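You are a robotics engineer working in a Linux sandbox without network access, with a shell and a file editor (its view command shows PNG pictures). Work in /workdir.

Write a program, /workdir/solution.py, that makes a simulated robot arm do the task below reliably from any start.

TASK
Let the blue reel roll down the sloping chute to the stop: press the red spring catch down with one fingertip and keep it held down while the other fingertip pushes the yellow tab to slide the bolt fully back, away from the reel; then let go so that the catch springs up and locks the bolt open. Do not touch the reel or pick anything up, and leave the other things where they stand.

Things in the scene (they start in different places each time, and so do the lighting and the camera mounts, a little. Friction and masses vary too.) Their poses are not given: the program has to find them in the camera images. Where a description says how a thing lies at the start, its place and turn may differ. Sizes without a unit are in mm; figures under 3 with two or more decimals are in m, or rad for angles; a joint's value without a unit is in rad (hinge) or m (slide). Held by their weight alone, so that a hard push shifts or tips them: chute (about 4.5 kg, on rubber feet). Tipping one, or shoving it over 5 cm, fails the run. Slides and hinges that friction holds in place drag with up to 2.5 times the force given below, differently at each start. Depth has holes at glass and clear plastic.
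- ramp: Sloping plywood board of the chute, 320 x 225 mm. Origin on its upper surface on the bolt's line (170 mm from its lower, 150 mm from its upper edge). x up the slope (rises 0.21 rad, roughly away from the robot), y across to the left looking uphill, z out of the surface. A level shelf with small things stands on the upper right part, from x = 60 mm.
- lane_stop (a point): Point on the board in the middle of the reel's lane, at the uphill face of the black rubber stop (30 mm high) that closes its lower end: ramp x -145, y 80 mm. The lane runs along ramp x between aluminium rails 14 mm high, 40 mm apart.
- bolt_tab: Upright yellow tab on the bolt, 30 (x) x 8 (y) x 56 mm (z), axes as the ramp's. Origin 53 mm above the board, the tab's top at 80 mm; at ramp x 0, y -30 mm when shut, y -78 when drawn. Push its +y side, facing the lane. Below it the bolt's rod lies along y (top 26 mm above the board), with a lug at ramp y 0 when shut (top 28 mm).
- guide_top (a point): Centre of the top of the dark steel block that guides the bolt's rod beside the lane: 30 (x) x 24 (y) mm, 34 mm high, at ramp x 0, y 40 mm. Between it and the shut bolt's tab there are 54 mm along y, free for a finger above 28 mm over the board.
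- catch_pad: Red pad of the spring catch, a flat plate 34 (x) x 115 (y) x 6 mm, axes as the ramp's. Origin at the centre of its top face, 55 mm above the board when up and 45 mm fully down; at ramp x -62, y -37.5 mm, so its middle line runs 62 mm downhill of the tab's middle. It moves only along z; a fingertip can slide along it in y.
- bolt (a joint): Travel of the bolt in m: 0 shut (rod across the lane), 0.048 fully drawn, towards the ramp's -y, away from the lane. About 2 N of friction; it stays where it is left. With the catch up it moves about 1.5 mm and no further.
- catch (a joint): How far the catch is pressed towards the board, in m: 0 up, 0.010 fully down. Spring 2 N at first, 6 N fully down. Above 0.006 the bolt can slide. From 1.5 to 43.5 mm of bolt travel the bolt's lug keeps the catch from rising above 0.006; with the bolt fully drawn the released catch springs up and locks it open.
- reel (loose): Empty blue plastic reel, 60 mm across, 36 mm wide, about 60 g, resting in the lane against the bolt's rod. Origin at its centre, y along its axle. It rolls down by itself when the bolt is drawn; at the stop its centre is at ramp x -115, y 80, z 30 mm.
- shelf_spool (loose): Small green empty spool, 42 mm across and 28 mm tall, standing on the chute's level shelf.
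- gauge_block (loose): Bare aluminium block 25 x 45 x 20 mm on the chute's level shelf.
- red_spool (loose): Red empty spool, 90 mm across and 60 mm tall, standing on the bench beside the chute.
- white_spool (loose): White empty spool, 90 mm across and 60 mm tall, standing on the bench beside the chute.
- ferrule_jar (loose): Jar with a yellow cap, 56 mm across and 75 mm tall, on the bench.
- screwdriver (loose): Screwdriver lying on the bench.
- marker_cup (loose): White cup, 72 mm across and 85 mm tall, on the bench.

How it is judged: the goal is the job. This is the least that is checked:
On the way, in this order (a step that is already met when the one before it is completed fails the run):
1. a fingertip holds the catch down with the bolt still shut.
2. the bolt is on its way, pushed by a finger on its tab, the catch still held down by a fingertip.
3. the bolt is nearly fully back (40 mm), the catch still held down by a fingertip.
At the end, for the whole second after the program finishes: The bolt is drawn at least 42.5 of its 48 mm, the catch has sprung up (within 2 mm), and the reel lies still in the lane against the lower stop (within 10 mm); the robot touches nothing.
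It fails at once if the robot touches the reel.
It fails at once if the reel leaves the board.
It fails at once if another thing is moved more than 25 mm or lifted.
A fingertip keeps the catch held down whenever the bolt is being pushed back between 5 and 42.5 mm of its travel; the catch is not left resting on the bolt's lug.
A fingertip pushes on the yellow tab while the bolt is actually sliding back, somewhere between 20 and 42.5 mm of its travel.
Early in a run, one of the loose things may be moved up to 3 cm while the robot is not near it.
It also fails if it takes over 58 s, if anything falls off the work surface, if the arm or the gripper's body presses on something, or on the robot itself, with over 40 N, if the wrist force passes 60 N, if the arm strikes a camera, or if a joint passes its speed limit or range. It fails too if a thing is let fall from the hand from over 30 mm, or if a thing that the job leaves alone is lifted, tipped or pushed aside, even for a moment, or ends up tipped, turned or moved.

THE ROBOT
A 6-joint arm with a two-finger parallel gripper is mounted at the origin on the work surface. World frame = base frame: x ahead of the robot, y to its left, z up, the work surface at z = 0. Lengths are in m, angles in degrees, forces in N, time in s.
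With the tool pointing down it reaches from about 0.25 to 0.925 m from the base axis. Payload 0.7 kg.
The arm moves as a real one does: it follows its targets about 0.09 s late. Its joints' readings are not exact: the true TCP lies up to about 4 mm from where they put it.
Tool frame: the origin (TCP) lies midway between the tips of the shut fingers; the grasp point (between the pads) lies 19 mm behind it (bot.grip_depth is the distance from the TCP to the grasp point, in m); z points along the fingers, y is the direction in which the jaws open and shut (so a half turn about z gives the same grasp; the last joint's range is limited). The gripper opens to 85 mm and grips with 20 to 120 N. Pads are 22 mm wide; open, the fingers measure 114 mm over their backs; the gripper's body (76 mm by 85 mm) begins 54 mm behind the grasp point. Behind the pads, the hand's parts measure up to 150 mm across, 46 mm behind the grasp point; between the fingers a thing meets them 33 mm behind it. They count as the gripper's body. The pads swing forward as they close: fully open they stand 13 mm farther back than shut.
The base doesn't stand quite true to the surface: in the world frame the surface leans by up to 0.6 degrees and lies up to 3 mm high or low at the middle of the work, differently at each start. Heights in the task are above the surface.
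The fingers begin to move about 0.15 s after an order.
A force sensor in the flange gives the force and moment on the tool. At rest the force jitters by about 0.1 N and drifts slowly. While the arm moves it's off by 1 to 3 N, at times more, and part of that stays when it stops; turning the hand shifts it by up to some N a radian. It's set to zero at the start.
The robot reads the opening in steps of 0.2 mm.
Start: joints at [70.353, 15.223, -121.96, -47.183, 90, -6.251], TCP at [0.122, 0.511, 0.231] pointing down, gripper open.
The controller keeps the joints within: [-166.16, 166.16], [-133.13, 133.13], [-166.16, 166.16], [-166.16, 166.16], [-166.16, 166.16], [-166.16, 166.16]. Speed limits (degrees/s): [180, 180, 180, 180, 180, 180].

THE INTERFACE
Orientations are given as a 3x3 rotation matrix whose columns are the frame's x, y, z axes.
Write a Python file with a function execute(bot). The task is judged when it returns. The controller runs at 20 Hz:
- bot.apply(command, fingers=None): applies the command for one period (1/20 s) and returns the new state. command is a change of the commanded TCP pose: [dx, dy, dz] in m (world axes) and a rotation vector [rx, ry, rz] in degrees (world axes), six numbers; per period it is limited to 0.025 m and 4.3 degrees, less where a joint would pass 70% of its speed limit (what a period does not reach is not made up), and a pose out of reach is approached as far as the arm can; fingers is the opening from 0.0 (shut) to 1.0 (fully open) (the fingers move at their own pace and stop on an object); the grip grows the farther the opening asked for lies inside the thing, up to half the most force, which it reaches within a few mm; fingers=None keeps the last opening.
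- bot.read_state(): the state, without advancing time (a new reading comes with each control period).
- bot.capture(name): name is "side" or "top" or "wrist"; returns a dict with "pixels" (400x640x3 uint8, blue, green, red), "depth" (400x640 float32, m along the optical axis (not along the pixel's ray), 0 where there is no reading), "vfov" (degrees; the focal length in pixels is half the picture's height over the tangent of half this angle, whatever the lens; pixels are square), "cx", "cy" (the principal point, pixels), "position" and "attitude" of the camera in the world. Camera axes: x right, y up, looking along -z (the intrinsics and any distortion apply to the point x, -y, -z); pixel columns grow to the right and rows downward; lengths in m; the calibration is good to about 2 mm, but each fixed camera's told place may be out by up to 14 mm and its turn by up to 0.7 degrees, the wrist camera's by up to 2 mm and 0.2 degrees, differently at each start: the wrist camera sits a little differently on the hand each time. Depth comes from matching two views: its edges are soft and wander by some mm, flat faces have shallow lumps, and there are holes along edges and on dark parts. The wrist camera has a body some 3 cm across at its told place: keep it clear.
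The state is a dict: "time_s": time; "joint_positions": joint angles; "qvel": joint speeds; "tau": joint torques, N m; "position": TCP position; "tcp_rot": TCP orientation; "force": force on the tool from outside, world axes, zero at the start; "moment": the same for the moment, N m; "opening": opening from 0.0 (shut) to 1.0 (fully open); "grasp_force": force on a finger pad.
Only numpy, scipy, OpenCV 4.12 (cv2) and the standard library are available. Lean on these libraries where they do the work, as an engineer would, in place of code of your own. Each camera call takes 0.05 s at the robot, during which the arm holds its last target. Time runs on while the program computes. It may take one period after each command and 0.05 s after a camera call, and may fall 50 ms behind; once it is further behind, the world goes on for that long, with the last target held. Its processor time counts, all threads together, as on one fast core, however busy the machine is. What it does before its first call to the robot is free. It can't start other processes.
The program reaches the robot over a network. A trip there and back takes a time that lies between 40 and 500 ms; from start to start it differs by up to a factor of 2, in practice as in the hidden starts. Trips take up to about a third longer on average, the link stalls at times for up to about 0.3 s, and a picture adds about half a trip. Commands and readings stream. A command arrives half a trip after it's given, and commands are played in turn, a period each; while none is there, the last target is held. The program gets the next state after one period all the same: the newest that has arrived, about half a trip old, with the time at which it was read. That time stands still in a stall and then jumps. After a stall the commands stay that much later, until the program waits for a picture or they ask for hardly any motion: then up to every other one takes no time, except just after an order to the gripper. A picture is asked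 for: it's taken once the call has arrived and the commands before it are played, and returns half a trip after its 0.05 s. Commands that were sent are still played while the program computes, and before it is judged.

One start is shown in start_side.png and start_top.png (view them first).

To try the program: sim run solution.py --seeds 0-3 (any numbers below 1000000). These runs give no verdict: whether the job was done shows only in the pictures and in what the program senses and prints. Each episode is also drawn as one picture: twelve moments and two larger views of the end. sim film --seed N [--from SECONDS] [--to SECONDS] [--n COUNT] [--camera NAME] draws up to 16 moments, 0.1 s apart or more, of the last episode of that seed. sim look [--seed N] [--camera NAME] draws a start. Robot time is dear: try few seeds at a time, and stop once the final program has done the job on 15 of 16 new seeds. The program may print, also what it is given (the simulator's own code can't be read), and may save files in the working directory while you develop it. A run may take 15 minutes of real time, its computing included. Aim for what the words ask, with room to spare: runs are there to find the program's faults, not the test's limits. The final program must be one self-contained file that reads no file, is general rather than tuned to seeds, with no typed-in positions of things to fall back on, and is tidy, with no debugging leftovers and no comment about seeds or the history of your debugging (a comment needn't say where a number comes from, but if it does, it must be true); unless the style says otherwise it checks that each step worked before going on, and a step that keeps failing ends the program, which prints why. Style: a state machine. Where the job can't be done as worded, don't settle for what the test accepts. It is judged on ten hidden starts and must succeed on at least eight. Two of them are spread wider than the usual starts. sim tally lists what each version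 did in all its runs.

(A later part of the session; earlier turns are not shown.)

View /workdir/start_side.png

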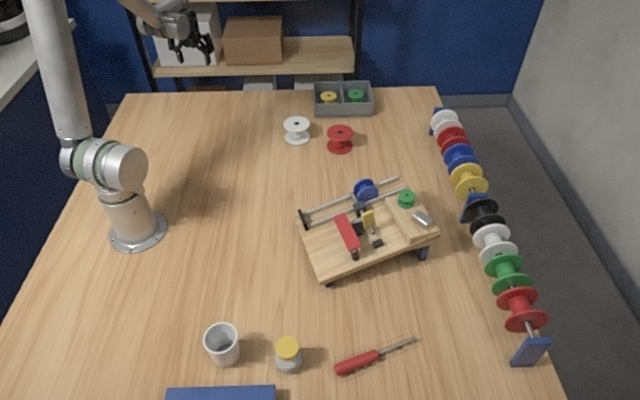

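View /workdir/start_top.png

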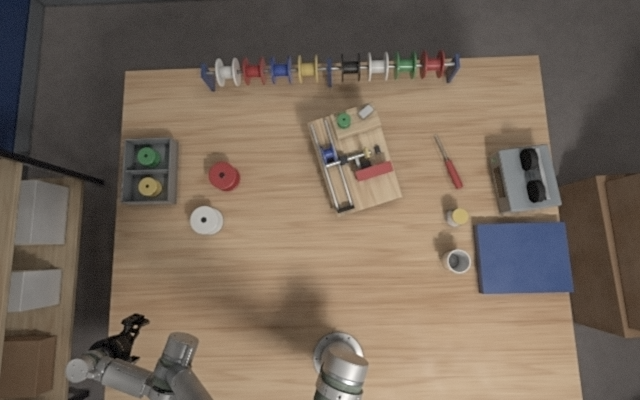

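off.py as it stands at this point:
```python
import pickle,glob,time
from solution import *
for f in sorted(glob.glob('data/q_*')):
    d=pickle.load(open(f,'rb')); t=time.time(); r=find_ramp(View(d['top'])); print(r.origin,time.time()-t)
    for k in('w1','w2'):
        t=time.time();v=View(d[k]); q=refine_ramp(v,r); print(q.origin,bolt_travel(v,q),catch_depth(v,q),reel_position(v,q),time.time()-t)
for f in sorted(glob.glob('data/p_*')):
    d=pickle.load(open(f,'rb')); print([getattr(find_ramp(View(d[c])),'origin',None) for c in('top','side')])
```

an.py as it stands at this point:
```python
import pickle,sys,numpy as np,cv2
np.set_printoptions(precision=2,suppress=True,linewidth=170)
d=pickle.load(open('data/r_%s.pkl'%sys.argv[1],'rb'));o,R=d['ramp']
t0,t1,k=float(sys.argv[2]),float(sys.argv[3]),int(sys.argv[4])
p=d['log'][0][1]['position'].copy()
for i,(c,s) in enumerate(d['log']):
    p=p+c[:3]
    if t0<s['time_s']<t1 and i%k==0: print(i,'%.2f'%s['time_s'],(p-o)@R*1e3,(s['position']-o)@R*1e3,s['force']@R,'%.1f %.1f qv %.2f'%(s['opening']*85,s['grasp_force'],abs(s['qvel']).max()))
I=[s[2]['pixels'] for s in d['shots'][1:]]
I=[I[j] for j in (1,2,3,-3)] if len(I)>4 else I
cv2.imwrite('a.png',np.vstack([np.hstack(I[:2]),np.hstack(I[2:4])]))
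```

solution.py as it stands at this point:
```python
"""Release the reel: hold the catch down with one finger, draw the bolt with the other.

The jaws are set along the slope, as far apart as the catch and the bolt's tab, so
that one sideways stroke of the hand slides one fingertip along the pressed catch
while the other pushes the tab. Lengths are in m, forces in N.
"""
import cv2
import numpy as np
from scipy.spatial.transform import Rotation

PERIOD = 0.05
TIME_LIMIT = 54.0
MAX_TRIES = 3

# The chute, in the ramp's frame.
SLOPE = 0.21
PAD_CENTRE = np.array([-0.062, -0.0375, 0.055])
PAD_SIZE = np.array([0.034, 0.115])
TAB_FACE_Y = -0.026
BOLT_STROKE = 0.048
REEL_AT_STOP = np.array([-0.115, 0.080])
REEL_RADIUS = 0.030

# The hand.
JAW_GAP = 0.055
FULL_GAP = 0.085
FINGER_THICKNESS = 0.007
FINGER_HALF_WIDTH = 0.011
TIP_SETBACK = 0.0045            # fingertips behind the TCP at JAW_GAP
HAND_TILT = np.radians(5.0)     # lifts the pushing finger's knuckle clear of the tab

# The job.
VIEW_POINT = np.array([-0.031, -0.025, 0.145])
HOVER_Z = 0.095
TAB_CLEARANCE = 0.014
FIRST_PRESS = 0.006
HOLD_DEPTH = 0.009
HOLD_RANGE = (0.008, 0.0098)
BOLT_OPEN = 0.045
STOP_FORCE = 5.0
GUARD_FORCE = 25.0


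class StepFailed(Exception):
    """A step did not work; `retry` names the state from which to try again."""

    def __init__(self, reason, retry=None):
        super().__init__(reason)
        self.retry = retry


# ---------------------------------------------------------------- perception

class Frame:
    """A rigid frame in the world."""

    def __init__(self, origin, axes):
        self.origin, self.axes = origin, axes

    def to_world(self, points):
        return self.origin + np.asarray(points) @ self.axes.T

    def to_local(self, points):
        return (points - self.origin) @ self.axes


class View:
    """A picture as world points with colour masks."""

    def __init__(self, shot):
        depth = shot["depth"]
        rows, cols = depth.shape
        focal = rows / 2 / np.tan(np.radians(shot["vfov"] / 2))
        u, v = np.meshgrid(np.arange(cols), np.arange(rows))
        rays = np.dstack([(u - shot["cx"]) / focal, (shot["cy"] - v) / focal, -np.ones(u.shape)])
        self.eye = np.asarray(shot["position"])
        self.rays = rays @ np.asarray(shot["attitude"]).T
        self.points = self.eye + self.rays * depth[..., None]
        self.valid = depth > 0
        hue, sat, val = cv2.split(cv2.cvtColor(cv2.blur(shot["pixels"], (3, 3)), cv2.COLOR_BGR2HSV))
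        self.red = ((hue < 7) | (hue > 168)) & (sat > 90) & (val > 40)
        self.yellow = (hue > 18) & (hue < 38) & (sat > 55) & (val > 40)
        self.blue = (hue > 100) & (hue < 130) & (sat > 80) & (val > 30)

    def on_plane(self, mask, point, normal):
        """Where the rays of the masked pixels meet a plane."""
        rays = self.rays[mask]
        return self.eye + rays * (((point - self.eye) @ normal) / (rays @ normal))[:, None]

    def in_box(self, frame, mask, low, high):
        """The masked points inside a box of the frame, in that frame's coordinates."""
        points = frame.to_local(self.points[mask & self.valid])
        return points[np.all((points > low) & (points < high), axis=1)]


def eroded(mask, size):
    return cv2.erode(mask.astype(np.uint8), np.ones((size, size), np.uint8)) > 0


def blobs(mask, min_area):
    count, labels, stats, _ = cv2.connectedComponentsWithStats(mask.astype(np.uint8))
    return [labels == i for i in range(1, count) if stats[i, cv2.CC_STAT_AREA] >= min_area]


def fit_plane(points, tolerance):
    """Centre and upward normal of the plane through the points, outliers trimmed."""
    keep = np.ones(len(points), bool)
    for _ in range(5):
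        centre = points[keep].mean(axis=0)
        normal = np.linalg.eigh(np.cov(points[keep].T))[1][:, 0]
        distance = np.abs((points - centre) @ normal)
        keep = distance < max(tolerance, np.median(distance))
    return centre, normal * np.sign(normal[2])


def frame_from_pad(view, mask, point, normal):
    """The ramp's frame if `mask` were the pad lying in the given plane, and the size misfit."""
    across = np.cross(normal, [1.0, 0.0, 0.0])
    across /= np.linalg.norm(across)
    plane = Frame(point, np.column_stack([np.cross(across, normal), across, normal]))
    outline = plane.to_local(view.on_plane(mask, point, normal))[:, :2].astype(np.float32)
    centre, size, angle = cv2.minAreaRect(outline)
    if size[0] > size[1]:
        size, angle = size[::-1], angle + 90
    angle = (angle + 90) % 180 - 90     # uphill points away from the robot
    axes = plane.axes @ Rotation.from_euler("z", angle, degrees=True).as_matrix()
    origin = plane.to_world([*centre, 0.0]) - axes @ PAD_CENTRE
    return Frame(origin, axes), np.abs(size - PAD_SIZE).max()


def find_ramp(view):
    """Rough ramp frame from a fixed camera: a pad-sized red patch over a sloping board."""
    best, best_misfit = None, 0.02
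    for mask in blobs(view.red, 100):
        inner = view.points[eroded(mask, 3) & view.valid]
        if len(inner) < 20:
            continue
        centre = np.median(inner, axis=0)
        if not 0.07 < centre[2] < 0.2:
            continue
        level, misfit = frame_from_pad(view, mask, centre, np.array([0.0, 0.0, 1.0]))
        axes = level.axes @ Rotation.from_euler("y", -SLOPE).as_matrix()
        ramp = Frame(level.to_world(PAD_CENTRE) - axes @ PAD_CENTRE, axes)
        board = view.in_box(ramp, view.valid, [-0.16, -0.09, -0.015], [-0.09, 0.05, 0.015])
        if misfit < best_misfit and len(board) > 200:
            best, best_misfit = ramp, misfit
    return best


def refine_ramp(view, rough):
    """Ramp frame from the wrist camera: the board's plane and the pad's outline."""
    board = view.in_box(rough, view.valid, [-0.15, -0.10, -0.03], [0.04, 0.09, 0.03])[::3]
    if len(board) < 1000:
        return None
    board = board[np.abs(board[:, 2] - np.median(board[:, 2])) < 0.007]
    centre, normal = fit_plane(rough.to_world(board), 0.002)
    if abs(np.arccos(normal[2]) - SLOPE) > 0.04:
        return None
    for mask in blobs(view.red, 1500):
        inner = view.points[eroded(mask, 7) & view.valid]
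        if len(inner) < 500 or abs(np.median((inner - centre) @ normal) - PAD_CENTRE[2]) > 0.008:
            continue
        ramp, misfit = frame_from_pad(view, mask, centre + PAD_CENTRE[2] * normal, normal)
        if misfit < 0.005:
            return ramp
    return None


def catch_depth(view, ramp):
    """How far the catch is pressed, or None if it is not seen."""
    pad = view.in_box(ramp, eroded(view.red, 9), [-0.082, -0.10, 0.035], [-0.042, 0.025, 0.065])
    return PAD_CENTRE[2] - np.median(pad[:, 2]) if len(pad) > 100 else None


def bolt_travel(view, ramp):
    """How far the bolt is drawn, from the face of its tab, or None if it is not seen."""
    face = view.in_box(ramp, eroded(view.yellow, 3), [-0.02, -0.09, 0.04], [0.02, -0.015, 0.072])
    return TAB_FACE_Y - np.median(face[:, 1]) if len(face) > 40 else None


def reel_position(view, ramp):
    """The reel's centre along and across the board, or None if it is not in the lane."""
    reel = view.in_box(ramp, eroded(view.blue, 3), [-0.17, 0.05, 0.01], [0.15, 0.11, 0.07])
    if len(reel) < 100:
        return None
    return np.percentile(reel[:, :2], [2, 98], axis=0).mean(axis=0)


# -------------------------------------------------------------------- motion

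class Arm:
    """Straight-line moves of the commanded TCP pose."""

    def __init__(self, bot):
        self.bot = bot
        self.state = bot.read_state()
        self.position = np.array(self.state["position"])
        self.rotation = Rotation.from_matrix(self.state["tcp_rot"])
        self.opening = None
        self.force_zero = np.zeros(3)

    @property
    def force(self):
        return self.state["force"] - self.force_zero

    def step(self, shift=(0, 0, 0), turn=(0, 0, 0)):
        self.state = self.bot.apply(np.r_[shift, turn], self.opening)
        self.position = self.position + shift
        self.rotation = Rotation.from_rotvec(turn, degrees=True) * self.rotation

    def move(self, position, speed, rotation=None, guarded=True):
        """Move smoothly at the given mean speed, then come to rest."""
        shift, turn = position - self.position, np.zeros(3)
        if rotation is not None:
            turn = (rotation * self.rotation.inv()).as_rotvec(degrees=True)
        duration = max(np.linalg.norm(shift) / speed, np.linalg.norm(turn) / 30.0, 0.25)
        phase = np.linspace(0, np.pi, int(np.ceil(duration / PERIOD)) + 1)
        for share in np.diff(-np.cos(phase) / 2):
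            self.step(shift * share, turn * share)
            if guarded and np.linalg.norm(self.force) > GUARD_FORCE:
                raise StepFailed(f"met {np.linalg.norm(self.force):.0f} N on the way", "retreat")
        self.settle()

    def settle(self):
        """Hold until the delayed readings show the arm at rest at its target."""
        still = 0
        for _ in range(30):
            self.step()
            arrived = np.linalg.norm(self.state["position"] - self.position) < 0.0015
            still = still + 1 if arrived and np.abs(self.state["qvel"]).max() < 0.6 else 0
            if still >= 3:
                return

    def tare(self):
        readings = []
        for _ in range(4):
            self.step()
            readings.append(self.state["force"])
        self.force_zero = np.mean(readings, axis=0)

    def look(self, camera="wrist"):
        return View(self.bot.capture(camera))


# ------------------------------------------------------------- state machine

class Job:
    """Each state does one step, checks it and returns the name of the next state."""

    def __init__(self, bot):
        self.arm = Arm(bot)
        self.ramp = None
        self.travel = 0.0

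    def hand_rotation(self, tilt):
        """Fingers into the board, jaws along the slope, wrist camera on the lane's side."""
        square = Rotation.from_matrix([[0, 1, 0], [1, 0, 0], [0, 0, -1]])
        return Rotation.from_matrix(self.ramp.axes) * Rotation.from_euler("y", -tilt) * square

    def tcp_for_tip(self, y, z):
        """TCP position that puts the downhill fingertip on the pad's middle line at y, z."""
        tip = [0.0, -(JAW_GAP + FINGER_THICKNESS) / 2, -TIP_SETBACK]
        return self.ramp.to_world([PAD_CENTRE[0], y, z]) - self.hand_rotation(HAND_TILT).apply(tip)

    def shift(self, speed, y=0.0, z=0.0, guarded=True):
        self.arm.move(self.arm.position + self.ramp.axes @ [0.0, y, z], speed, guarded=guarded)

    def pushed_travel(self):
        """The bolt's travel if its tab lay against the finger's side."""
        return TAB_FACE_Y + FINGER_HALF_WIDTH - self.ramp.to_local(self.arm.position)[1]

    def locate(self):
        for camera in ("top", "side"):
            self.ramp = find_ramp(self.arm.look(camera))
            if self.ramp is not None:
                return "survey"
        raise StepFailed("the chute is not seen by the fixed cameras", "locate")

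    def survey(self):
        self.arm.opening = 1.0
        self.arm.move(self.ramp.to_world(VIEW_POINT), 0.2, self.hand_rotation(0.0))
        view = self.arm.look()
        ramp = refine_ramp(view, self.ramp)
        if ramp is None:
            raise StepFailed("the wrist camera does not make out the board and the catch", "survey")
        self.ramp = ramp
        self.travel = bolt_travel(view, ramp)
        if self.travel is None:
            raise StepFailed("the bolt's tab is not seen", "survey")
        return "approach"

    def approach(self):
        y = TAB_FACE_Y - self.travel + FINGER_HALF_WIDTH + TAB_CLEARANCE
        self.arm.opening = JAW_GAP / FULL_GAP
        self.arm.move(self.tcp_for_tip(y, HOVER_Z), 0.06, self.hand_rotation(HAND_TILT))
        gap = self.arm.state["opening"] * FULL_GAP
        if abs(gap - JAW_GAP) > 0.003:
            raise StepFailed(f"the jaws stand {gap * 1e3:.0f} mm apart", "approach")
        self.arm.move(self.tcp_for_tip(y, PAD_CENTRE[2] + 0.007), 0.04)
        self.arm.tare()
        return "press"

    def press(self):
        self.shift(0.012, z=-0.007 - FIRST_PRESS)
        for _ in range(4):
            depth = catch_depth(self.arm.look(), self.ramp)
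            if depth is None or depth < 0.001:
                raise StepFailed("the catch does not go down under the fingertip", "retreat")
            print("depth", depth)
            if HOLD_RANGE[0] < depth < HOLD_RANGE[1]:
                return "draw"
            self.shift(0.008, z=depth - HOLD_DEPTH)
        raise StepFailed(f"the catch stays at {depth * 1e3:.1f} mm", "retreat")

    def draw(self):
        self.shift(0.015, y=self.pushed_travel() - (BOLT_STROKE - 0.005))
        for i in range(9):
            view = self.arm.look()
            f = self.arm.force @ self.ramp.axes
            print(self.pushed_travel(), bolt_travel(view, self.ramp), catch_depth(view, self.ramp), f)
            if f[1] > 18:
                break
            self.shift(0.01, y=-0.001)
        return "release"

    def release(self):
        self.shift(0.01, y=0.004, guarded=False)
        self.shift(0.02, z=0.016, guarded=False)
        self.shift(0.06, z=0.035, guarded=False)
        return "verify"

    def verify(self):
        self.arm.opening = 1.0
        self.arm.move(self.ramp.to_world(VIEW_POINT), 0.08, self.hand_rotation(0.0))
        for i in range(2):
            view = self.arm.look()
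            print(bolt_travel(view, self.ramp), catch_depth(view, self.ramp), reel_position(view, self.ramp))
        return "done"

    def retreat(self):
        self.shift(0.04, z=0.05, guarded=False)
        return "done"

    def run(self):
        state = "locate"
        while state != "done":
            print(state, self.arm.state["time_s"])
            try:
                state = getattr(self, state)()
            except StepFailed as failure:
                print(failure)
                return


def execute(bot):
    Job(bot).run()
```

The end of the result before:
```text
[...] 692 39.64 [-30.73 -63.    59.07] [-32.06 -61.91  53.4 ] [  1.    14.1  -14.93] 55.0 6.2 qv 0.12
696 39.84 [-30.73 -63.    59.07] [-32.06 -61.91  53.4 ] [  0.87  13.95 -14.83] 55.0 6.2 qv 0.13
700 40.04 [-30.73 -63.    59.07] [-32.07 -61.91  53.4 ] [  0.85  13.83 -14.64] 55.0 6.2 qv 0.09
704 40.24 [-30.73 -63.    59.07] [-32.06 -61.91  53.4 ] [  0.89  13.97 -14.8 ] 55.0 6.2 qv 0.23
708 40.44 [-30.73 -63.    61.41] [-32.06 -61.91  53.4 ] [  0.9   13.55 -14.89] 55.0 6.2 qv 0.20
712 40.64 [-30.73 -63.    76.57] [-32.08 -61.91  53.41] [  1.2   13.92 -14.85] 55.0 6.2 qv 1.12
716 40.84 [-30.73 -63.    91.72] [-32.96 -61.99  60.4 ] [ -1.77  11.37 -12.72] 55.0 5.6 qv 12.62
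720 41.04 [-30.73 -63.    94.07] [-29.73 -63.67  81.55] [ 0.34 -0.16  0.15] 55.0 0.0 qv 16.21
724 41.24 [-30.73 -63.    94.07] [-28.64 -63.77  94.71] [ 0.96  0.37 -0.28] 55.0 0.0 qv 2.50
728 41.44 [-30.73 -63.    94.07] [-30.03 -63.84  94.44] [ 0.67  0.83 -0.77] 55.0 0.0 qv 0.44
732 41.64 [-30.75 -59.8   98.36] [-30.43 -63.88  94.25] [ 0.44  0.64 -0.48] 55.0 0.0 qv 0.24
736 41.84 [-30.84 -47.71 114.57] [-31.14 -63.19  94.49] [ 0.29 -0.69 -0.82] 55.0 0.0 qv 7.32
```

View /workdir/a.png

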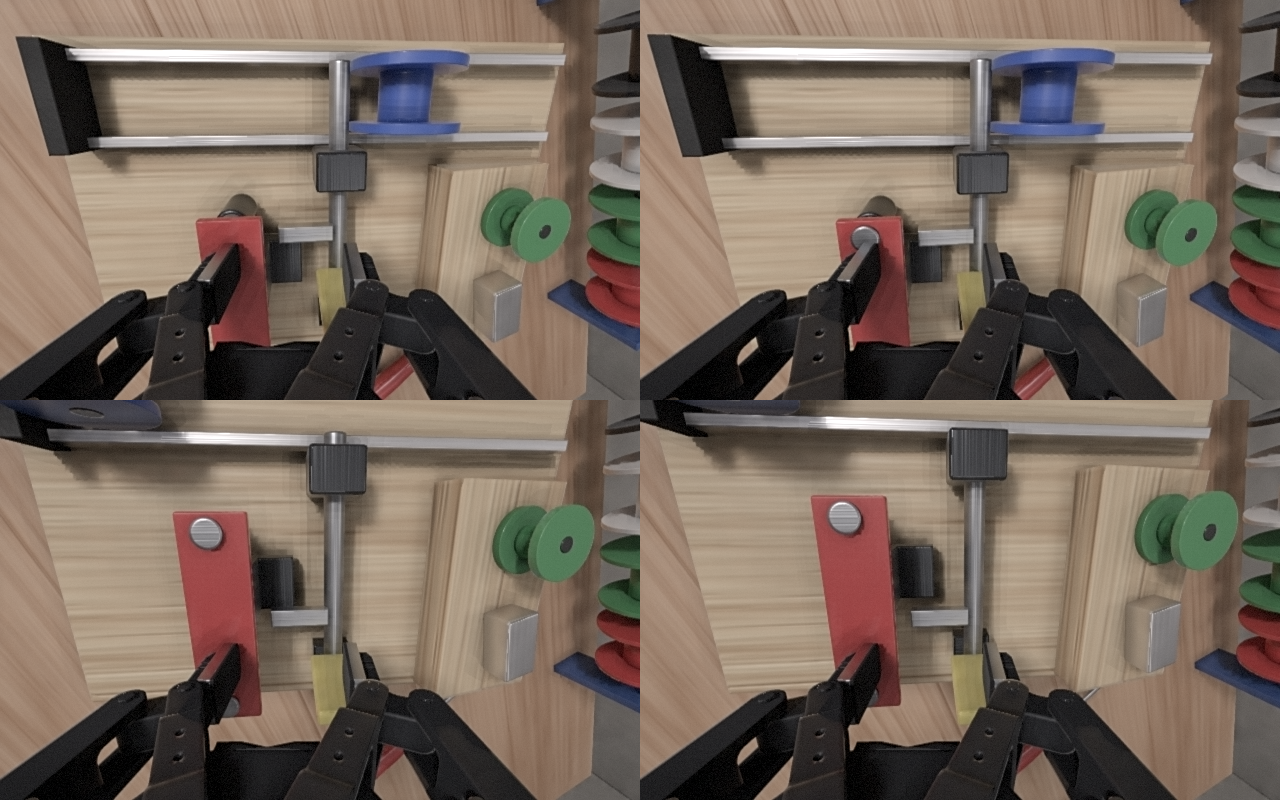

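```bash
cd /workdir; cat > off2.py <<'E'
import pickle,glob
from solution import *
np.set_printoptions(precision=1,suppress=True)
d=pickle.load(open('data/r_0.3296.pkl','rb'));r=Frame(*d['ramp'])
s=d['shots'][5][2];v=View(s)
for name,pts in dict(pin=[(205,118),(205,149),(190,133),(221,133)],pin2=[(232,298),(232,316)]).items():
  for z in (.0455,.05):
    m=[]
    for u,w in pts:
        k=np.zeros((400,640),bool);k[w,u]=1;m.append(r.to_local(v.on_plane(k,r.to_world([0,0,z]),r.axes[:,2]))[0]*1e3)
    print(name,z,m)
print(r.to_local(v.points[128:138,200:210].reshape(-1,3)).mean(0)*1e3)
for f in sorted(glob.glob('data/p_*')):
    d=pickle.load(open(f,'rb'))
    for c in('top','side'):
        v=View(d[c]);hsv=cv2.cvtColor(d[c]['pixels'],cv2.COLOR_BGR2HSV)
        r=find_ramp(View(d['top']));L=r.to_local(v.points)
        m=v.valid&(abs(L-PAD_CENTRE)<[.012,.04,.025]).all(-1); print(c,np.median(hsv[m],0),m.sum())
E
python3 off2.py
```

```text
pin 0.0455 [array([-65.4,  14.7,  45.5]), array([-67. ,   0.4,  45.5]), array([-73. ,   7.9,  45.5]), array([-58.9,   7.8,  45.5])]
pin 0.05 [array([-64.2,  14.8,  50. ]), array([-65.7,   0.9,  50. ]), array([-71.5,   8.2,  50. ]), array([-57.8,   8.2,  50. ])]
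pin2 0.0455 [array([-61.5, -83.2,  45.5]), array([-62.5, -95.3,  45.5])]
pin2 0.05 [array([-60.3, -80. ,  50. ]), array([-61.3, -91.7,  50. ])]
[-65.6   8.3  48.1]
top [  1. 128. 173.] 205
side [  1.  88. 221.] 119
top [  1. 129. 175.] 177
side [  0. 136. 208.] 167
```

```bash
cd /workdir; cat > edit.py <<'E'
s=open('solution.py').read()
def rep(a,b):
    global s
    assert s.count(a)==1,a
    s=s.replace(a,b)
a=s.index('# The job.');b=s.index('class StepFailed')
s=s[:a]+'''# The job. Heights are above the board.
VIEW_POINT = np.array([-0.036, -0.030, 0.160])
HOVER_Z = 0.095
READY_Z = 0.062
DESCENT_GAP = 0.011             # finger to tab on the way down
PRESS_GAP = 0.005               # finger to tab when pressing, clear of the pad's guide pin
FIRST_PRESS = 0.008
HOLD_DEPTH = 0.0096
MIN_HOLD_DEPTH = 0.0085
CATCH_UP = 0.0015
OVERTRAVEL = 0.0015             # taken up by the arm's give at the bolt's end stop
BOLT_OPEN = 0.046
BACK_OFF = 0.012
GUARD_FORCE = 32.0


'''+s[b:]
rep('(sat > 90) & (val > 40)','(sat > 60) & (val > 40)')
rep('(hue > 18) & (hue < 38) & (sat > 55) & (val > 40)','(hue > 15) & (hue < 42) & (sat > 45) & (val > 60)')
rep('(sat > 80) & (val > 30)','(sat > 60) & (val > 30)')
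rep('''        level, misfit = frame_from_pad(view, mask, centre, np.array([0.0, 0.0, 1.0]))
        axes = level.axes @ Rotation.from_euler("y", -SLOPE).as_matrix()
        ramp = Frame(level.to_world(PAD_CENTRE) - axes @ PAD_CENTRE, axes)
''','''        level, _ = frame_from_pad(view, mask, centre, np.array([0.0, 0.0, 1.0]))
        normal = level.axes @ [-np.sin(SLOPE), 0.0, np.cos(SLOPE)]
        ramp, misfit = frame_from_pad(view, mask, centre, normal)
''')
rep('''        if len(inner) < 500 or abs(np.median((inner - centre) @ normal) - PAD_CENTRE[2]) > 0.008:
            continue
        ramp, misfit = frame_from_pad(view, mask, centre + PAD_CENTRE[2] * normal, normal)
        if misfit < 0.005:
            return ramp
''','''        if len(inner) < 500:
            continue
        height = np.median((inner - centre) @ normal)
        if abs(height - PAD_CENTRE[2]) > 0.01:
            continue
        ramp, misfit = frame_from_pad(view, mask, centre + height * normal, normal)
        if misfit < 0.005:
            return Frame(ramp.origin + (PAD_CENTRE[2] - height) * normal, ramp.axes)
''')
a=s.index('# -------------------------------------------------------------------- motion')
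s=s[:a]+'''# -------------------------------------------------------------------- motion

class Arm:
    """Straight-line moves of the commanded TCP pose, watched by the force sensor."""

    def __init__(self, bot):
        self.bot = bot
        self.state = bot.read_state()
        self.position = np.array(self.state["position"])
        self.rotation = Rotation.from_matrix(self.state["tcp_rot"])
        self.opening = None
        self.force_zero = np.zeros(3)

    @property
    def force(self):
        return np.linalg.norm(self.state["force"] - self.force_zero)

    def step(self, shift=(0, 0, 0), turn=(0, 0, 0)):
        self.state = self.bot.apply(np.r_[shift, turn], self.opening)
        self.position = self.position + shift
        self.rotation = Rotation.from_rotvec(turn, degrees=True) * self.rotation

    def hold(self, seconds):
        for _ in range(round(seconds / PERIOD)):
            self.step()

    def move(self, position, speed, rotation=None, guarded=True):
        """Move smoothly at the given mean speed."""
        shift, turn = position - self.position, np.zeros(3)
        if rotation is not None:
            turn = (rotation * self.rotation.inv()).as_rotvec(degrees=True)
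        duration = max(np.linalg.norm(shift) / speed, np.linalg.norm(turn) / 30.0, 0.25)
        phase = np.linspace(0, np.pi, int(np.ceil(duration / PERIOD)) + 1)
        for share in np.diff(-np.cos(phase) / 2):
            self.step(shift * share, turn * share)
            if guarded and self.force > GUARD_FORCE:
                raise StepFailed(f"the hand met {self.force:.0f} N", "retreat")

    def look(self):
        """A wrist picture with the arm at rest; it also brings the delayed readings up to date."""
        for _ in range(3):
            self.hold(0.35)
            shot = self.bot.capture("wrist")
            self.step()
            if np.abs(self.state["qvel"]).max() < 1.0:
                break
        return View(shot)

    def tare(self):
        self.force_zero = np.array(self.state["force"])


# ------------------------------------------------------------- state machine

class Job:
    """Each state does one step, checks it and returns the name of the next state."""

    def __init__(self, bot):
        self.bot = bot
        self.arm = Arm(bot)
        self.failures = Counter()
        self.ramp = None
        self.travel = 0.0

    def hand_rotation(self, tilt):
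        """Fingers into the board, jaws along the slope, wrist camera on the lane's side."""
        square = Rotation.from_matrix([[0, 1, 0], [1, 0, 0], [0, 0, -1]])
        return Rotation.from_matrix(self.ramp.axes) * Rotation.from_euler("y", -tilt) * square

    def tcp_for(self, tab_gap, height):
        """TCP position with one fingertip over the pad's middle line, the other by the tab."""
        y = TAB_FACE_Y - self.travel + FINGER_HALF_WIDTH + tab_gap
        tip = self.hand_rotation(HAND_TILT).apply([0, -(JAW_GAP + FINGER_THICKNESS) / 2, -TIP_SETBACK])
        return self.ramp.to_world([PAD_CENTRE[0], y, height]) - tip

    def shift(self, speed, y=0.0, z=0.0, guarded=True):
        """Move the hand along the ramp's axes."""
        self.arm.move(self.arm.position + self.ramp.axes @ [0.0, y, z], speed, guarded=guarded)

    def tab_gap(self):
        """Room between the pushing finger and the tab."""
        finger_y = self.ramp.to_local(self.arm.state["position"])[1]
        return finger_y - FINGER_HALF_WIDTH - (TAB_FACE_Y - self.travel)

    def inspect(self, retry):
        """Look at the latch: note the bolt's travel, return the view and the catch's depth."""
        for _ in range(2):
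            view = self.arm.look()
            travel, depth = bolt_travel(view, self.ramp), catch_depth(view, self.ramp)
            if travel is not None and depth is not None:
                self.travel = travel
                return view, depth
        raise StepFailed("the tab or the catch is not seen", retry)

    def hold_catch_down(self):
        """Press deeper until the camera shows the catch near the bottom of its travel."""
        for _ in range(4):
            _, depth = self.inspect("retreat")
            if depth >= MIN_HOLD_DEPTH:
                return
            if depth < CATCH_UP:
                break
            self.shift(0.008, z=depth - HOLD_DEPTH)
        raise StepFailed(f"the catch stays {depth * 1e3:.1f} mm down", "retreat")

    def lift_off(self):
        """Take the load off the tab, then let the catch rise and lift the fingers clear."""
        self.shift(0.02, y=BACK_OFF, guarded=False)
        self.shift(0.025, z=0.016, guarded=False)
        self.shift(0.07, z=0.04, guarded=False)

    def go_to_view(self, extra_height=0.0):
        self.arm.opening = 1.0
        self.arm.move(self.ramp.to_world(VIEW_POINT + [0, 0, extra_height]), 0.18, self.hand_rotation(0.0))

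    def locate(self):
        """Find the chute roughly with a fixed camera."""
        for camera in ("top", "side"):
            self.ramp = find_ramp(View(self.bot.capture(camera)))
            if self.ramp is not None:
                return "survey"
        raise StepFailed("the fixed cameras do not show the chute", "locate")

    def survey(self):
        """Measure the chute with the wrist camera, from higher up after a failure."""
        self.go_to_view(0.025 * self.failures["survey"])
        view = self.arm.look()
        ramp = refine_ramp(view, self.ramp)
        if ramp is None:
            raise StepFailed("the wrist camera does not show the board and the catch", "survey")
        travel = bolt_travel(view, ramp)
        if travel is None:
            raise StepFailed("the bolt's tab is not seen", "survey")
        self.ramp, self.travel = ramp, travel
        return "approach"

    def approach(self):
        """Set the jaws and bring the fingertips just above the catch and beside the tab."""
        self.arm.opening = JAW_GAP / FULL_GAP
        self.arm.move(self.tcp_for(DESCENT_GAP, HOVER_Z), 0.06, self.hand_rotation(HAND_TILT))
        self.inspect("survey")
        gap = self.arm.state["opening"] * FULL_GAP
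        if abs(gap - JAW_GAP) > 0.003:
            raise StepFailed(f"the jaws stand {gap * 1e3:.0f} mm apart", "approach")
        self.arm.tare()
        self.arm.move(self.tcp_for(DESCENT_GAP, READY_Z + 0.006), 0.035)
        self.arm.move(self.tcp_for(PRESS_GAP, READY_Z), 0.02)
        self.inspect("retreat")
        if self.arm.force > 6.0:
            raise StepFailed("a finger touches something above the catch", "retreat")
        return "press"

    def press(self):
        """Press the catch down."""
        self.shift(0.012, z=PAD_CENTRE[2] - FIRST_PRESS - READY_Z)
        self.hold_catch_down()
        return "engage"

    def engage(self):
        """Slide up to the tab, and see that the catch stays down under the sideways load."""
        self.shift(0.012, y=-self.tab_gap() - 0.004)
        self.hold_catch_down()
        return "draw"

    def draw(self):
        """Push the bolt to its end stop."""
        self.shift(0.014, y=-self.tab_gap() - (BOLT_STROKE - self.travel) + 0.003)
        for _ in range(3):
            self.hold_catch_down()
            before = self.travel
            self.shift(0.008, y=-max(BOLT_STROKE - before, 0.0) - OVERTRAVEL)
            self.inspect("retreat")
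            if self.travel >= BOLT_OPEN:
                return "release"
            if self.travel < before + 0.0005:
                break
        raise StepFailed(f"the bolt stops at {self.travel * 1e3:.1f} mm", "retreat")

    def release(self):
        """Let go, and see that the catch has locked the bolt open."""
        self.lift_off()
        self.go_to_view()
        _, depth = self.inspect("survey")
        if self.travel < BOLT_OPEN - 0.001 or depth > CATCH_UP:
            raise StepFailed(f"not locked open: bolt at {self.travel * 1e3:.1f} mm, "
                             f"catch {depth * 1e3:.1f} mm down", "survey")
        print(f"bolt drawn {self.travel * 1e3:.1f} mm, catch {depth * 1e3:.1f} mm down")
        return "await_reel"

    def await_reel(self):
        """See that the reel lies still against the stop."""
        first, second = (reel_position(self.arm.look(), self.ramp) for _ in range(2))
        if first is None or second is None:
            raise StepFailed("the reel is not seen in the lane", "await_reel")
        offset = np.linalg.norm(second - REEL_AT_STOP)
        if offset > 0.007 or np.linalg.norm(second - first) > 0.002:
            raise StepFailed(f"the reel is not at rest at the stop ({offset * 1e3:.0f} mm off)", "await_reel")
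        print(f"reel at rest {offset * 1e3:.1f} mm from its place at the stop")
        return "done"

    def retreat(self):
        """Get clear of the latch and start over."""
        self.lift_off()
        return "survey"

    def run(self):
        state = "locate"
        while state != "done":
            if self.arm.state["time_s"] > TIME_LIMIT:
                return self.give_up(state, "out of time")
            try:
                state = getattr(self, state)()
            except StepFailed as failure:
                print(f"{state}: {failure}")
                self.failures[state] += 1
                if self.failures[state] >= MAX_TRIES:
                    return self.give_up(failure.retry, f"{state} failed {MAX_TRIES} times")
                state = failure.retry
        print("done")

    def give_up(self, next_state, reason):
        if next_state in ("press", "engage", "draw", "release", "retreat"):
            self.lift_off()
        print(f"giving up: {reason}")


def execute(bot):
    Job(bot).run()
'''
rep('import cv2\n','from collections import Counter\n\nimport cv2\n')
rep('REEL_RADIUS = 0.030\n','')
rep('TIME_LIMIT = 54.0','TIME_LIMIT = 50.0               # no state is begun later than this')
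rep('reason, retry=None','reason, retry')
open('solution.py','w').write(s)
E
python3 edit.py; python3 off.py
cat > summ.py <<'E'
import pickle,sys,glob,os,numpy as np
from solution import *
np.set_printoptions(precision=1,suppress=True,linewidth=170)
for f in sorted(glob.glob('data/r_*'),key=os.path.getmtime)[-int(sys.argv[1]):]:
    d=pickle.load(open(f,'rb'));r=Frame(*d['ramp']);log=d['log']
    P=np.array([r.to_local(s['position']) for c,s in log])*1e3;F=np.array([s['force'] for c,s in log])@r.axes
    sh=[(i,View(s),s) for n,i,s in d['shots'] if n=='wrist']
    F=F-F[sh[1][0]]
    rows=[(i,bolt_travel(v,r)*1e3,catch_depth(v,r)*1e3) for i,v,s in sh]
    held=[x for x in rows if x[2]>8.5]
    i0,i1=held[0][0],held[-1][0]
    est=held[0][2]-(P[i0:i1,2]-P[i0,2])
    lift=[i for i in range(i1,len(P)) if P[i,2]>P[i1,2]+2 and P[i,2]<90 and i<i1+120]
    print(f[7:13],'yaw %.0f'%np.degrees(np.arctan2(r.axes[1,0],r.axes[0,0])),r.origin[:2].round(2).tolist(),'depth during slide %.1f..%.1f'%(est.min(),est.max()),'x %.1f..%.1f'%(P[i0:i1,0].min(),P[i0:i1,0].max()),'Fmax',abs(F[i0:]).max(0),'lift Fz min %.1f'%F[lift,2].min())
    print('    ',' '.join('%.1f/%.1f'%x[1:] for x in rows))
E
cat solution.py wrap.py > dev.py && sim run dev.py --seeds 0-3; python3 summ.py 4
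```

```text
[ 0.62401278 -0.09073208  0.09352837] 0.09452080726623535
[ 0.61125838 -0.08773824  0.08779433] 0.0004204040975523647 0.000224131328264425 [0.02967075 0.07988221] 0.03132939338684082
[ 0.61160011 -0.08698648  0.08787347] 0.001239983755295767 0.0001908649330757406 [0.02935908 0.07916366] 0.02682352066040039
[0.66549404 0.13059885 0.07699638] 0.044280290603637695
[0.66661714 0.11481058 0.08352685] 0.0011051165518551238 0.00010381822351254039 [0.02847864 0.07827307] 0.025925159454345703
[0.66617641 0.11492614 0.08356285] 0.0013741211139088848 0.00011973099160574735 [0.02836124 0.07791145] 0.03016495704650879
[array([ 0.62401278, -0.09073208,  0.09352837]), array([ 0.61079917, -0.08736862,  0.08020084])]
[array([0.66549404, 0.13059885, 0.07699638]), array([0.67491455, 0.11615892, 0.06686022])]
seed 0: ran (25.22 s, 0.05 s of it while the program computed)
  peaks (forces smoothed over 0.04 s; joint_speed as a share of its limit): {'wrist_N': 14.7, 'joint_speed': 0.42}
  printed:
    bolt drawn 48.8 mm, catch 0.2 mm down
    reel at rest 0.8 mm from its place at the stop
    done
    tag 0.3296
seed 1: ran (25.37 s)
  peaks (forces smoothed over 0.04 s; joint_speed as a share of its limit): {'wrist_N': 13.35, 'joint_speed': 0.33}
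  printed:
    bolt drawn 48.6 mm, catch 0.1 mm down
    reel at rest 1.7 mm from its place at the stop
    done
    tag 0.3123
seed 2: ran (27.56 s)
  peaks (forces smoothed over 0.04 s; joint_speed as a share of its limit): {'wrist_N': 22.45, 'joint_speed': 0.46}
  printed:
    bolt drawn 48.6 mm, catch -0.3 mm down
    reel at rest 0.7 mm from its place at the stop
    done
    tag 0.3182
seed 3: ran (55.38 s, 0.05 s of it while the program computed)
  peaks (forces smoothed over 0.04 s; joint_speed as a share of its limit): {'wrist_N': 42.8, 'joint_speed': 0.46}
  printed:
    engage: the hand met 38 N
    draw: the hand met 32 N
    draw: the hand met 32 N
    giving up: out of time
    tag 0.3200
seed 0 drawn, picture: /workdir/pics/film_9_0.png
seed 1 drawn, picture: /workdir/pics/film_9_1.png
seed 2 drawn, picture: /workdir/pics/film_9_2.png
seed 3 drawn, picture: /workdir/pics/film_9_3.png
4 run
0.3296 yaw -19 [0.61, -0.09] depth during slide 8.8..9.6 x -31.4..-26.9 Fmax [ 6.5 12.6  8.7] lift Fz min -1.6
     1.1/0.1 0.5/-0.1 0.8/-0.1 0.9/7.2 1.0/9.6 4.1/9.0 47.1/9.4 48.6/9.4 48.8/0.2 48.4/0.1 48.3/0.1
0.3123 yaw 18 [0.67, 0.11] depth during slide 8.8..9.8 x -30.4..-28.1 Fmax [ 5.9 10.9  9.1] lift Fz min -1.6
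     0.8/0.1 0.5/0.0 0.6/-0.0 0.7/7.4 0.6/9.8 0.9/9.3 46.0/9.2 48.6/9.2 48.6/0.1 48.5/0.1 48.8/0.1
0.3182 yaw -16 [0.59, 0.04] depth during slide 8.1..8.6 x -31.3..-27.4 Fmax [11.8 17.3 20.5] lift Fz min -2.4
     0.1/-0.2 0.4/-1.1 0.2/-1.4 0.3/8.6 4.4/8.4 4.4/8.6 47.0/8.5 48.2/8.5 48.6/-0.3 48.7/-0.4 48.5/-0.4
0.3200 yaw 3 [0.58, -0.01] depth during slide -107.3..8.8 x -38.7..-28.6 Fmax [20.7 27.9 33.3] lift Fz min -0.9
     0.6/-0.2 0.9/-1.2 0.9/-1.5 1.0/8.0 1.0/8.6 1.1/8.7 0.9/-0.3 0.8/-1.2 0.9/-1.5 1.0/7.9 1.0/8.6 1.2/8.6 0.6/-0.3 0.8/-1.2 0.9/-1.6 1.1/7.9 1.1/8.6 1.2/8.6 0.9/-0.3 0.9/-1.2 1.0/-1.5 1.1/7.9 1.1/8.6
```

```bash
cd /workdir; cat > off2.py <<'E'
import pickle,glob
from solution import *
np.set_printoptions(precision=1,suppress=True)
for t in ('0.3296','0.3123','0.3182','0.3200'):
    d=pickle.load(open('data/r_%s.pkl'%t,'rb'));r=Frame(*d['ramp']);o=[]
    for n,i,s in d['shots'][1:12]:
        v=View(s)
        b=v.in_box(r,v.valid,[-.13,-.10,-.005],[.04,.05,.005])[::3]
        c,nn=fit_plane(b,.002)
        pad=v.in_box(r,eroded(v.red,9),[-0.082, -0.10, 0.035], [-0.042, 0.025, 0.065])
        o.append('%.1f|%.1f(%d,%d)'%(catch_depth(v,r)*1e3,55-np.median((pad-c)@nn)*1e3,len(b),len(pad)))
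    print(t,*o)
E
python3 off2.py; python3 an.py 0.3200 8.5 17 3
```

View /workdir/a.png

```text
0.3296 0.1|0.1(4163,3248) -0.1|0.2(5393,4912) -0.1|0.2(6994,5217) 7.2|7.6(8019,4109) 9.6|9.9(8188,4022) 9.0|9.3(8656,4604) 9.4|9.7(12110,8503) 9.4|9.7(12186,8716) 0.2|0.2(4307,3311) 0.1|0.1(4338,3335) 0.1|0.1(4326,3327)
0.3123 0.1|0.1(4188,3257) 0.0|0.1(5353,5024) -0.0|0.1(6954,5414) 7.4|7.6(7977,4269) 9.8|9.9(8170,4107) 9.3|9.4(8261,4175) 9.2|9.2(11847,8536) 9.2|9.3(12039,8873) 0.1|0.1(4329,3289) 0.1|0.0(4324,3292) 0.1|0.0(4308,3286)
0.3182 -0.2|-0.2(3926,3009) -1.1|-0.2(5312,4887) -1.4|-0.3(6995,5342) 8.6|9.9(7955,4103) 8.4|9.7(8426,4526) 8.6|9.9(8481,4508) 8.5|9.8(11609,8364) 8.5|9.8(11743,8546) -0.3|-0.3(4284,3270) -0.4|-0.3(4301,3311) -0.4|-0.3(4311,3290)
0.3200 -0.2|-0.3(4140,3328) -1.2|-0.4(5338,5125) -1.5|-0.3(6980,5509) 8.0|9.3(7996,4356) 8.6|9.9(8055,4286) 8.7|10.0(8129,4281) -0.3|-0.3(4174,3401) -1.2|-0.3(5357,5101) -1.5|-0.3(6956,5471) 7.9|9.2(7993,4327) 8.6|9.9(8069,4202)
141 8.57 [-30.84  -8.58  62.6 ] [-32.17  -4.27  68.33] [ 0.41  0.08 -0.79] 55.0 0.0 qv 5.58
144 8.72 [-30.83 -10.88  60.3 ] [-32.47  -4.26  65.74] [-0.49  0.34 -0.1 ] 55.0 0.0 qv 1.07
147 8.88 [-30.83 -11.06  60.12] [-31.6   -4.49  65.06] [-1.24 -0.27  0.13] 55.0 0.0 qv 2.93
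150 9.03 [-30.83 -11.06  60.12] [-30.87  -6.21  62.17] [-0.09  0.52 -0.49] 55.0 0.0 qv 3.56
153 9.71 [-30.83 -11.06  60.12] [-30.71 -10.76  60.38] [-1.06  0.16 -0.07] 55.0 0.0 qv 0.16
156 9.85 [-30.83 -11.06  59.63] [-30.7  -10.77  60.39] [-0.84  0.5  -0.13] 55.0 0.0 qv 0.23
159 10.01 [-30.83 -11.06  58.23] [-30.7  -10.78  60.39] [-0.92  0.13 -0.15] 55.0 0.0 qv 0.14
162 10.16 [-30.83 -11.06  56.1 ] [-30.68 -10.78  60.39] [-0.78  0.42 -0.21] 55.0 0.0 qv 0.07
165 10.31 [-30.83 -11.06  53.52] [-30.21 -10.88  60.49] [-1.43 -0.44 -0.28] 55.0 0.0 qv 1.38
168 10.46 [-30.83 -11.06  50.82] [-30.38 -10.95  58.53] [-2.31 -0.06  0.31] 55.0 0.0 qv 2.81
171 10.61 [-30.83 -11.05  48.36] [-30.55 -11.05  55.99] [-0.62 -0.04 -0.4 ] 55.0 0.0 qv 3.04
174 10.76 [-30.83 -11.05  46.45] [-30.54 -11.16  53.39] [-1.15  1.14  1.04] 55.0 0.9 qv 3.30
177 10.91 [-30.83 -11.05  45.34] [-30.54 -11.23  50.73] [-1.09  2.19  3.51] 55.0 1.5 qv 3.15
180 11.06 [-30.83 -11.05  45.12] [-30.55 -11.32  48.39] [-1.44  3.46  4.48] 55.0 1.9 qv 2.52
183 11.21 [-30.83 -11.05  45.12] [-30.55 -11.38  46.67] [-0.64  4.18  4.49] 55.0 2.3 qv 1.71
186 11.36 [-30.83 -11.05  45.12] [-30.56 -11.41  45.8 ] [-1.32  4.66  4.36] 55.0 2.4 qv 0.29
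189 12.04 [-30.83 -11.05  44.52] [-30.57 -11.19  45.69] [-1.47  1.39  4.17] 55.0 2.4 qv 0.11
192 12.19 [-30.83 -11.05  43.39] [-30.57 -11.16  45.69] [-1.09  0.93  4.32] 55.0 2.4 qv 0.10
195 12.34 [-30.83 -11.05  43.39] [-30.57 -11.14  45.69] [-1.37  0.41  4.14] 55.0 2.4 qv 0.22
198 12.49 [-30.83 -11.05  43.39] [-30.43 -11.17  44.97] [-6.41  1.14 14.17] 55.0 7.4 qv 2.32
201 13.18 [-30.83 -11.05  43.28] [-30.32 -11.21  44.82] [-10.77   2.31  20.28] 55.0 10.5 qv 0.20
204 13.32 [-30.83 -11.05  42.36] [-30.32 -11.21  44.82] [-11.12   2.65  20.27] 55.0 10.5 qv 0.08
207 13.47 [-30.83 -11.05  42.25] [-30.32 -11.22  44.82] [-11.3    2.09  20.23] 55.0 10.5 qv 0.23
210 13.62 [-30.83 -11.05  42.25] [-30.26 -11.24  44.72] [-13.7    2.32  24.54] 55.0 12.8 qv 1.60
213 14.30 [-30.83 -11.05  42.25] [-30.15 -11.32  44.55] [-18.98   3.67  32.75] 55.0 16.5 qv 0.13
216 14.45 [-30.83 -10.46  42.25] [-30.15 -11.32  44.55] [-19.17   3.98  32.54] 55.0 16.5 qv 0.17
219 14.60 [-30.85  -7.28  42.25] [-30.15 -11.32  44.56] [-19.31   3.91  32.62] 55.0 16.5 qv 0.13
222 14.75 [-30.87  -3.02  42.25] [-30.15 -11.32  44.55] [-18.98   3.98  32.46] 55.0 16.5 qv 0.13
225 14.90 [-30.89   0.16  42.25] [-30.12 -11.1   44.61] [-19.89  -2.42  31.13] 55.0 15.8 qv 2.83
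228 15.05 [-30.89   0.85  42.49] [-30.07 -10.65  44.69] [-21.04 -15.25  28.97] 55.0 14.7 qv 3.81
231 15.20 [-30.89   0.85  45.71] [-30.   -10.23  44.73] [-21.46 -26.28  29.17] 55.0 14.5 qv 3.43
234 15.35 [-30.89   0.85  51.22] [-28.7   -6.18  45.07] [ -4.25 -16.58  16.31] 55.0 8.5 qv 1.69
237 15.50 [-30.9    0.84  56.24] [-28.59  -5.46  45.08] [ -3.42 -17.71  15.97] 55.0 8.4 qv 0.11
240 15.65 [-30.9    0.84  58.25] [-29.07  -2.7   45.9 ] [ 2.06 -4.65  4.43] 55.0 2.4 qv 6.67
243 15.80 [-30.9    0.84  64.11] [-28.72  -1.19  50.82] [-0.28 -3.63  1.99] 55.0 1.4 qv 7.73
246 15.95 [-30.9    0.83  78.25] [-29.55   0.75  56.33] [-0.08 -0.31 -0.3 ] 55.0 0.0 qv 5.00
249 16.10 [-30.9    0.83  92.4 ] [-30.48   1.37  58.74] [-0.96 -0.16 -1.91] 55.0 0.0 qv 4.91
252 16.25 [-30.9    0.82  98.25] [-31.05   1.98  66.99] [-0.25 -0.21 -0.01] 55.0 0.0 qv 16.75
255 16.40 [-32.48  -8.91 117.28] [-30.42   2.73  82.93] [-1.88 -0.74 -0.19] 55.0 0.0 qv 19.31
258 16.54 [-35.26 -26.08 150.86] [-29.92   3.34  95.72] [-1.04 -0.3  -0.5 ] 55.0 0.0 qv 11.66
261 16.70 [-36.01 -30.7  159.89] [-32.55   2.38 100.35] [ 0.19 -0.84 -0.46] 55.0 0.0 qv 32.88
264 16.85 [-36.01 -30.7  159.89] [-38.69  -9.92 121.87] [-0.84  0.84 -3.71] 71.4 0.0 qv 82.18
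```

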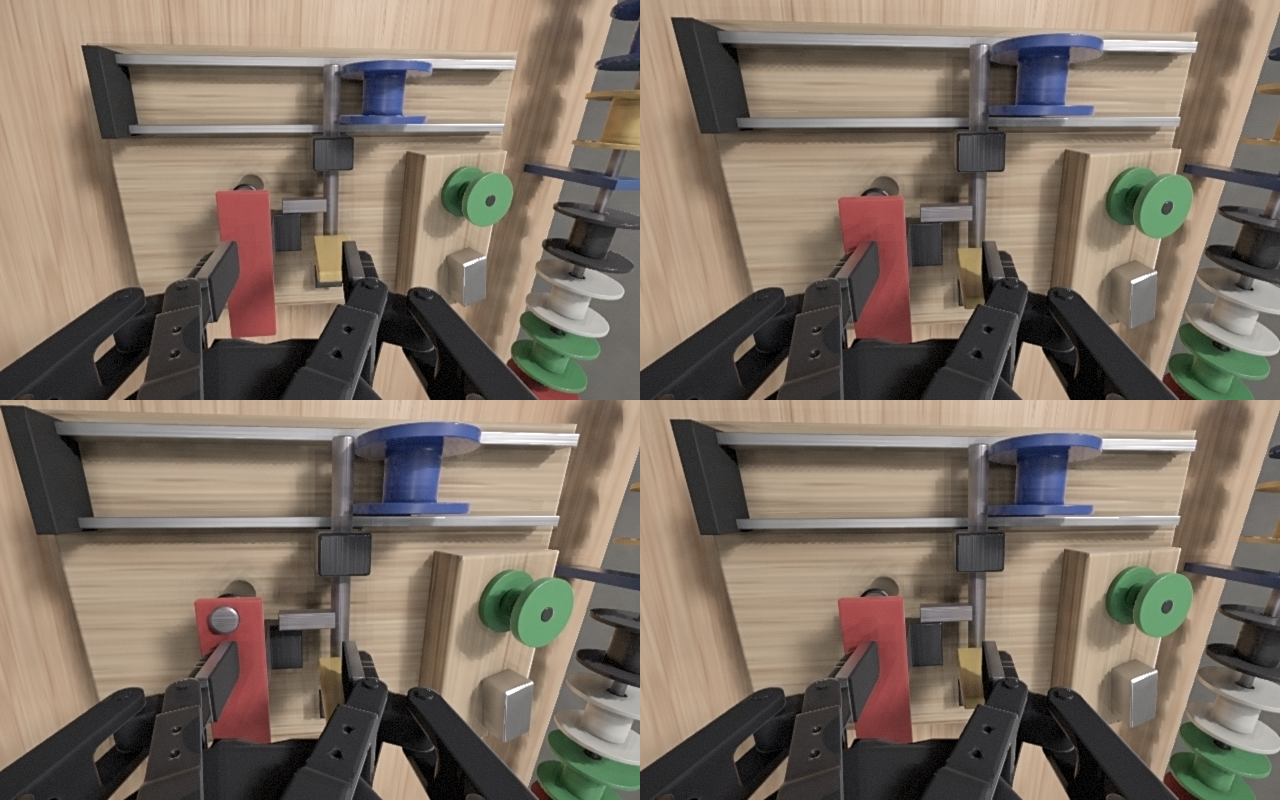

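```bash
cd /workdir; cat > edit.py <<'E'
s=open('solution.py').read()
def rep(a,b):
    global s
    assert s.count(a)==1,a
    s=s.replace(a,b)
rep('''    """How far the catch is pressed, or None if it is not seen."""
''','''    """How far the catch is pressed, or None if it is not seen.

    The pad is measured against the board in the same picture, which cancels
    errors in the camera's pose.
    """
''')
rep('''    return PAD_CENTRE[2] - np.median(pad[:, 2]) if len(pad) > 100 else None
''','''    board = view.in_box(ramp, view.valid, [-0.13, -0.10, -0.007], [0.04, 0.05, 0.007])[::3]
    if len(pad) < 100 or len(board) < 500:
        return None
    centre, normal = fit_plane(board, 0.002)
    return PAD_CENTRE[2] - np.median((pad - centre) @ normal)
''')
rep('FIRST_PRESS = 0.008','FIRST_PRESS = 0.0065')
rep('HOLD_DEPTH = 0.0096','HOLD_DEPTH = 0.0091             # just short of the bottom, where the fingertip would jam')
rep('MIN_HOLD_DEPTH = 0.0085','MIN_HOLD_DEPTH = 0.0083\nBOTTOMED_FORCE = 13.0')
rep('''        return np.linalg.norm(self.state["force"] - self.force_zero)
''','''        return self.state["force"] - self.force_zero
''')
rep('''            if guarded and self.force > GUARD_FORCE:
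                raise StepFailed(f"the hand met {self.force:.0f} N", "retreat")''','''            load = np.linalg.norm(self.force)
            if guarded and load > GUARD_FORCE:
                raise StepFailed(f"the hand met {load:.0f} N", "retreat")''')
rep('if self.arm.force > 6.0:','if np.linalg.norm(self.arm.force) > TOUCH_FORCE:')
rep('GUARD_FORCE = 32.0','TOUCH_FORCE = 7.0\nGUARD_FORCE = 32.0')
rep('''        duration = max(np.linalg.norm(shift) / speed, np.linalg.norm(turn) / 30.0, 0.25)
''','''        length = np.linalg.norm(shift)
        duration = max(length / speed, np.pi * np.sqrt(length / (2 * MAX_ACCELERATION)),
                       np.linalg.norm(turn) / TURN_SPEED, 0.25)
''')
rep('MAX_TRIES = 3\n','MAX_TRIES = 3\nMAX_ACCELERATION = 0.5\nTURN_SPEED = 30.0               # degrees/s\n')
rep('''        """Press deeper until the camera shows the catch near the bottom of its travel."""
        for _ in range(4):
            _, depth = self.inspect("retreat")
            if depth >= MIN_HOLD_DEPTH:
                return
            if depth < CATCH_UP:
                break
            self.shift(0.008, z=depth - HOLD_DEPTH)
        raise StepFailed(f"the catch stays {depth * 1e3:.1f} mm down", "retreat")
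''','''        """Adjust the hand's height until the catch is well down but not jammed on its bottom."""
        for _ in range(4):
            depth = self.inspect("retreat")
            pressure = self.arm.force @ self.ramp.axes[:, 2]
            if depth > HOLD_DEPTH + 0.0004 and pressure > BOTTOMED_FORCE:
                self.shift(0.008, z=0.001, guarded=False)
            elif depth >= MIN_HOLD_DEPTH:
                return
            elif depth > CATCH_UP:
                self.shift(0.008, z=depth - HOLD_DEPTH)
            else:
                break
        raise StepFailed(f"the catch is {depth * 1e3:.1f} mm down under {pressure:.0f} N", "retreat")
''')
rep("note the bolt's travel, return the view and the catch's depth","note the bolt's travel and return the catch's depth")
rep('return view, depth','return depth')
rep('_, depth = self.inspect("survey")','depth = self.inspect("survey")')
rep('self.shift(0.02, y=BACK_OFF, guarded=False)','self.shift(0.02, y=BACK_OFF, z=0.002, guarded=False)')
open('solution.py','w').write(s)
E
python3 edit.py; sed -i 's/x\[2\]>8.5/x[2]>8.0/' summ.py; cat solution.py wrap.py > dev.py && sim run dev.py --seeds 2-6; python3 summ.py 5
```

```text
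seed 2: ran (27.82 s, 0.05 s of it while the program computed)
  peaks (forces smoothed over 0.04 s; joint_speed as a share of its limit): {'wrist_N': 12.52, 'joint_speed': 0.23}
  printed:
    bolt drawn 48.5 mm, catch -0.3 mm down
    reel at rest 0.8 mm from its place at the stop
    done
    tag 0.3182
seed 3: ran (27.23 s)
  peaks (forces smoothed over 0.04 s; joint_speed as a share of its limit): {'wrist_N': 14.16, 'joint_speed': 0.26}
  printed:
    bolt drawn 48.8 mm, catch -0.4 mm down
    reel at rest 3.2 mm from its place at the stop
    done
    tag 0.3200
seed 4: ran (25.03 s)
  peaks (forces smoothed over 0.04 s; joint_speed as a share of its limit): {'wrist_N': 14.47, 'joint_speed': 0.23}
  printed:
    bolt drawn 48.0 mm, catch -0.0 mm down
    reel at rest 2.5 mm from its place at the stop
    done
    tag 0.3120
seed 5: ran (28.04 s)
  peaks (forces smoothed over 0.04 s; joint_speed as a share of its limit): {'wrist_N': 18.63, 'joint_speed': 0.22}
  printed:
    bolt drawn 48.7 mm, catch -0.0 mm down
    reel at rest 3.1 mm from its place at the stop
    done
    tag 0.3163
seed 6: ran (27.97 s)
  peaks (forces smoothed over 0.04 s; joint_speed as a share of its limit): {'wrist_N': 15.65, 'joint_speed': 0.23}
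  printed:
    bolt drawn 48.0 mm, catch 0.0 mm down
    reel at rest 3.0 mm from its place at the stop
    done
    tag 0.3486
seed 2 drawn, picture: /workdir/pics/film_14_2.png
seed 3 drawn, picture: /workdir/pics/film_14_3.png
seed 4 drawn, picture: /workdir/pics/film_14_4.png
seed 5 drawn, picture: /workdir/pics/film_14_5.png
seed 6 drawn, picture: /workdir/pics/film_14_6.png
5 run
0.3120 yaw -16 [0.59, -0.07] depth during slide 8.6..9.2 x -31.1..-26.7 Fmax [ 6.1 14.1  7.6] lift Fz min -1.3
     0.5/0.0 0.4/-0.0 0.5/-0.1 0.4/9.2 2.6/8.8 46.0/9.2 48.3/9.2 48.0/-0.0 47.8/-0.0 47.6/0.0
0.3200 yaw 4 [0.58, -0.01] depth during slide 9.1..9.8 x -30.5..-29.9 Fmax [ 2.8 12.  10.3] lift Fz min -1.6
     0.6/-0.2 0.5/-0.4 0.4/-0.3 0.6/7.8 0.5/9.2 1.7/9.2 46.4/9.7 48.5/9.7 48.8/-0.4 48.6/-0.3 48.3/-0.3
0.3163 yaw -8 [0.6, 0.14] depth during slide 7.5..9.9 x -31.2..-27.3 Fmax [ 7.  14.8 12.9] lift Fz min -1.1
     1.1/-0.0 1.2/-0.1 1.1/-0.1 0.9/8.5 2.8/7.7 2.8/7.9 2.8/8.9 43.7/9.9 48.9/9.9 48.7/-0.0 48.8/-0.0 49.0/-0.0
0.3182 yaw -16 [0.59, 0.04] depth during slide 7.9..9.0 x -31.2..-26.3 Fmax [ 5.4 12.4  7. ] lift Fz min -1.9
     0.3/-0.2 0.7/-0.2 0.6/-0.2 0.4/9.0 4.9/8.0 4.8/8.6 48.2/8.8 48.4/8.7 48.5/-0.3 48.6/-0.3 48.7/-0.3
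0.3486 yaw -5 [0.68, -0.13] depth during slide 8.3..9.2 x -30.5..-28.9 Fmax [ 5.2 13.1 10.3] lift Fz min -2.6
     -0.5/0.0 0.5/0.1 0.1/0.1 0.1/5.2 0.0/9.2 0.6/8.5 45.9/8.4 48.2/8.5 48.0/0.0 48.0/0.0 48.1/-0.1
```

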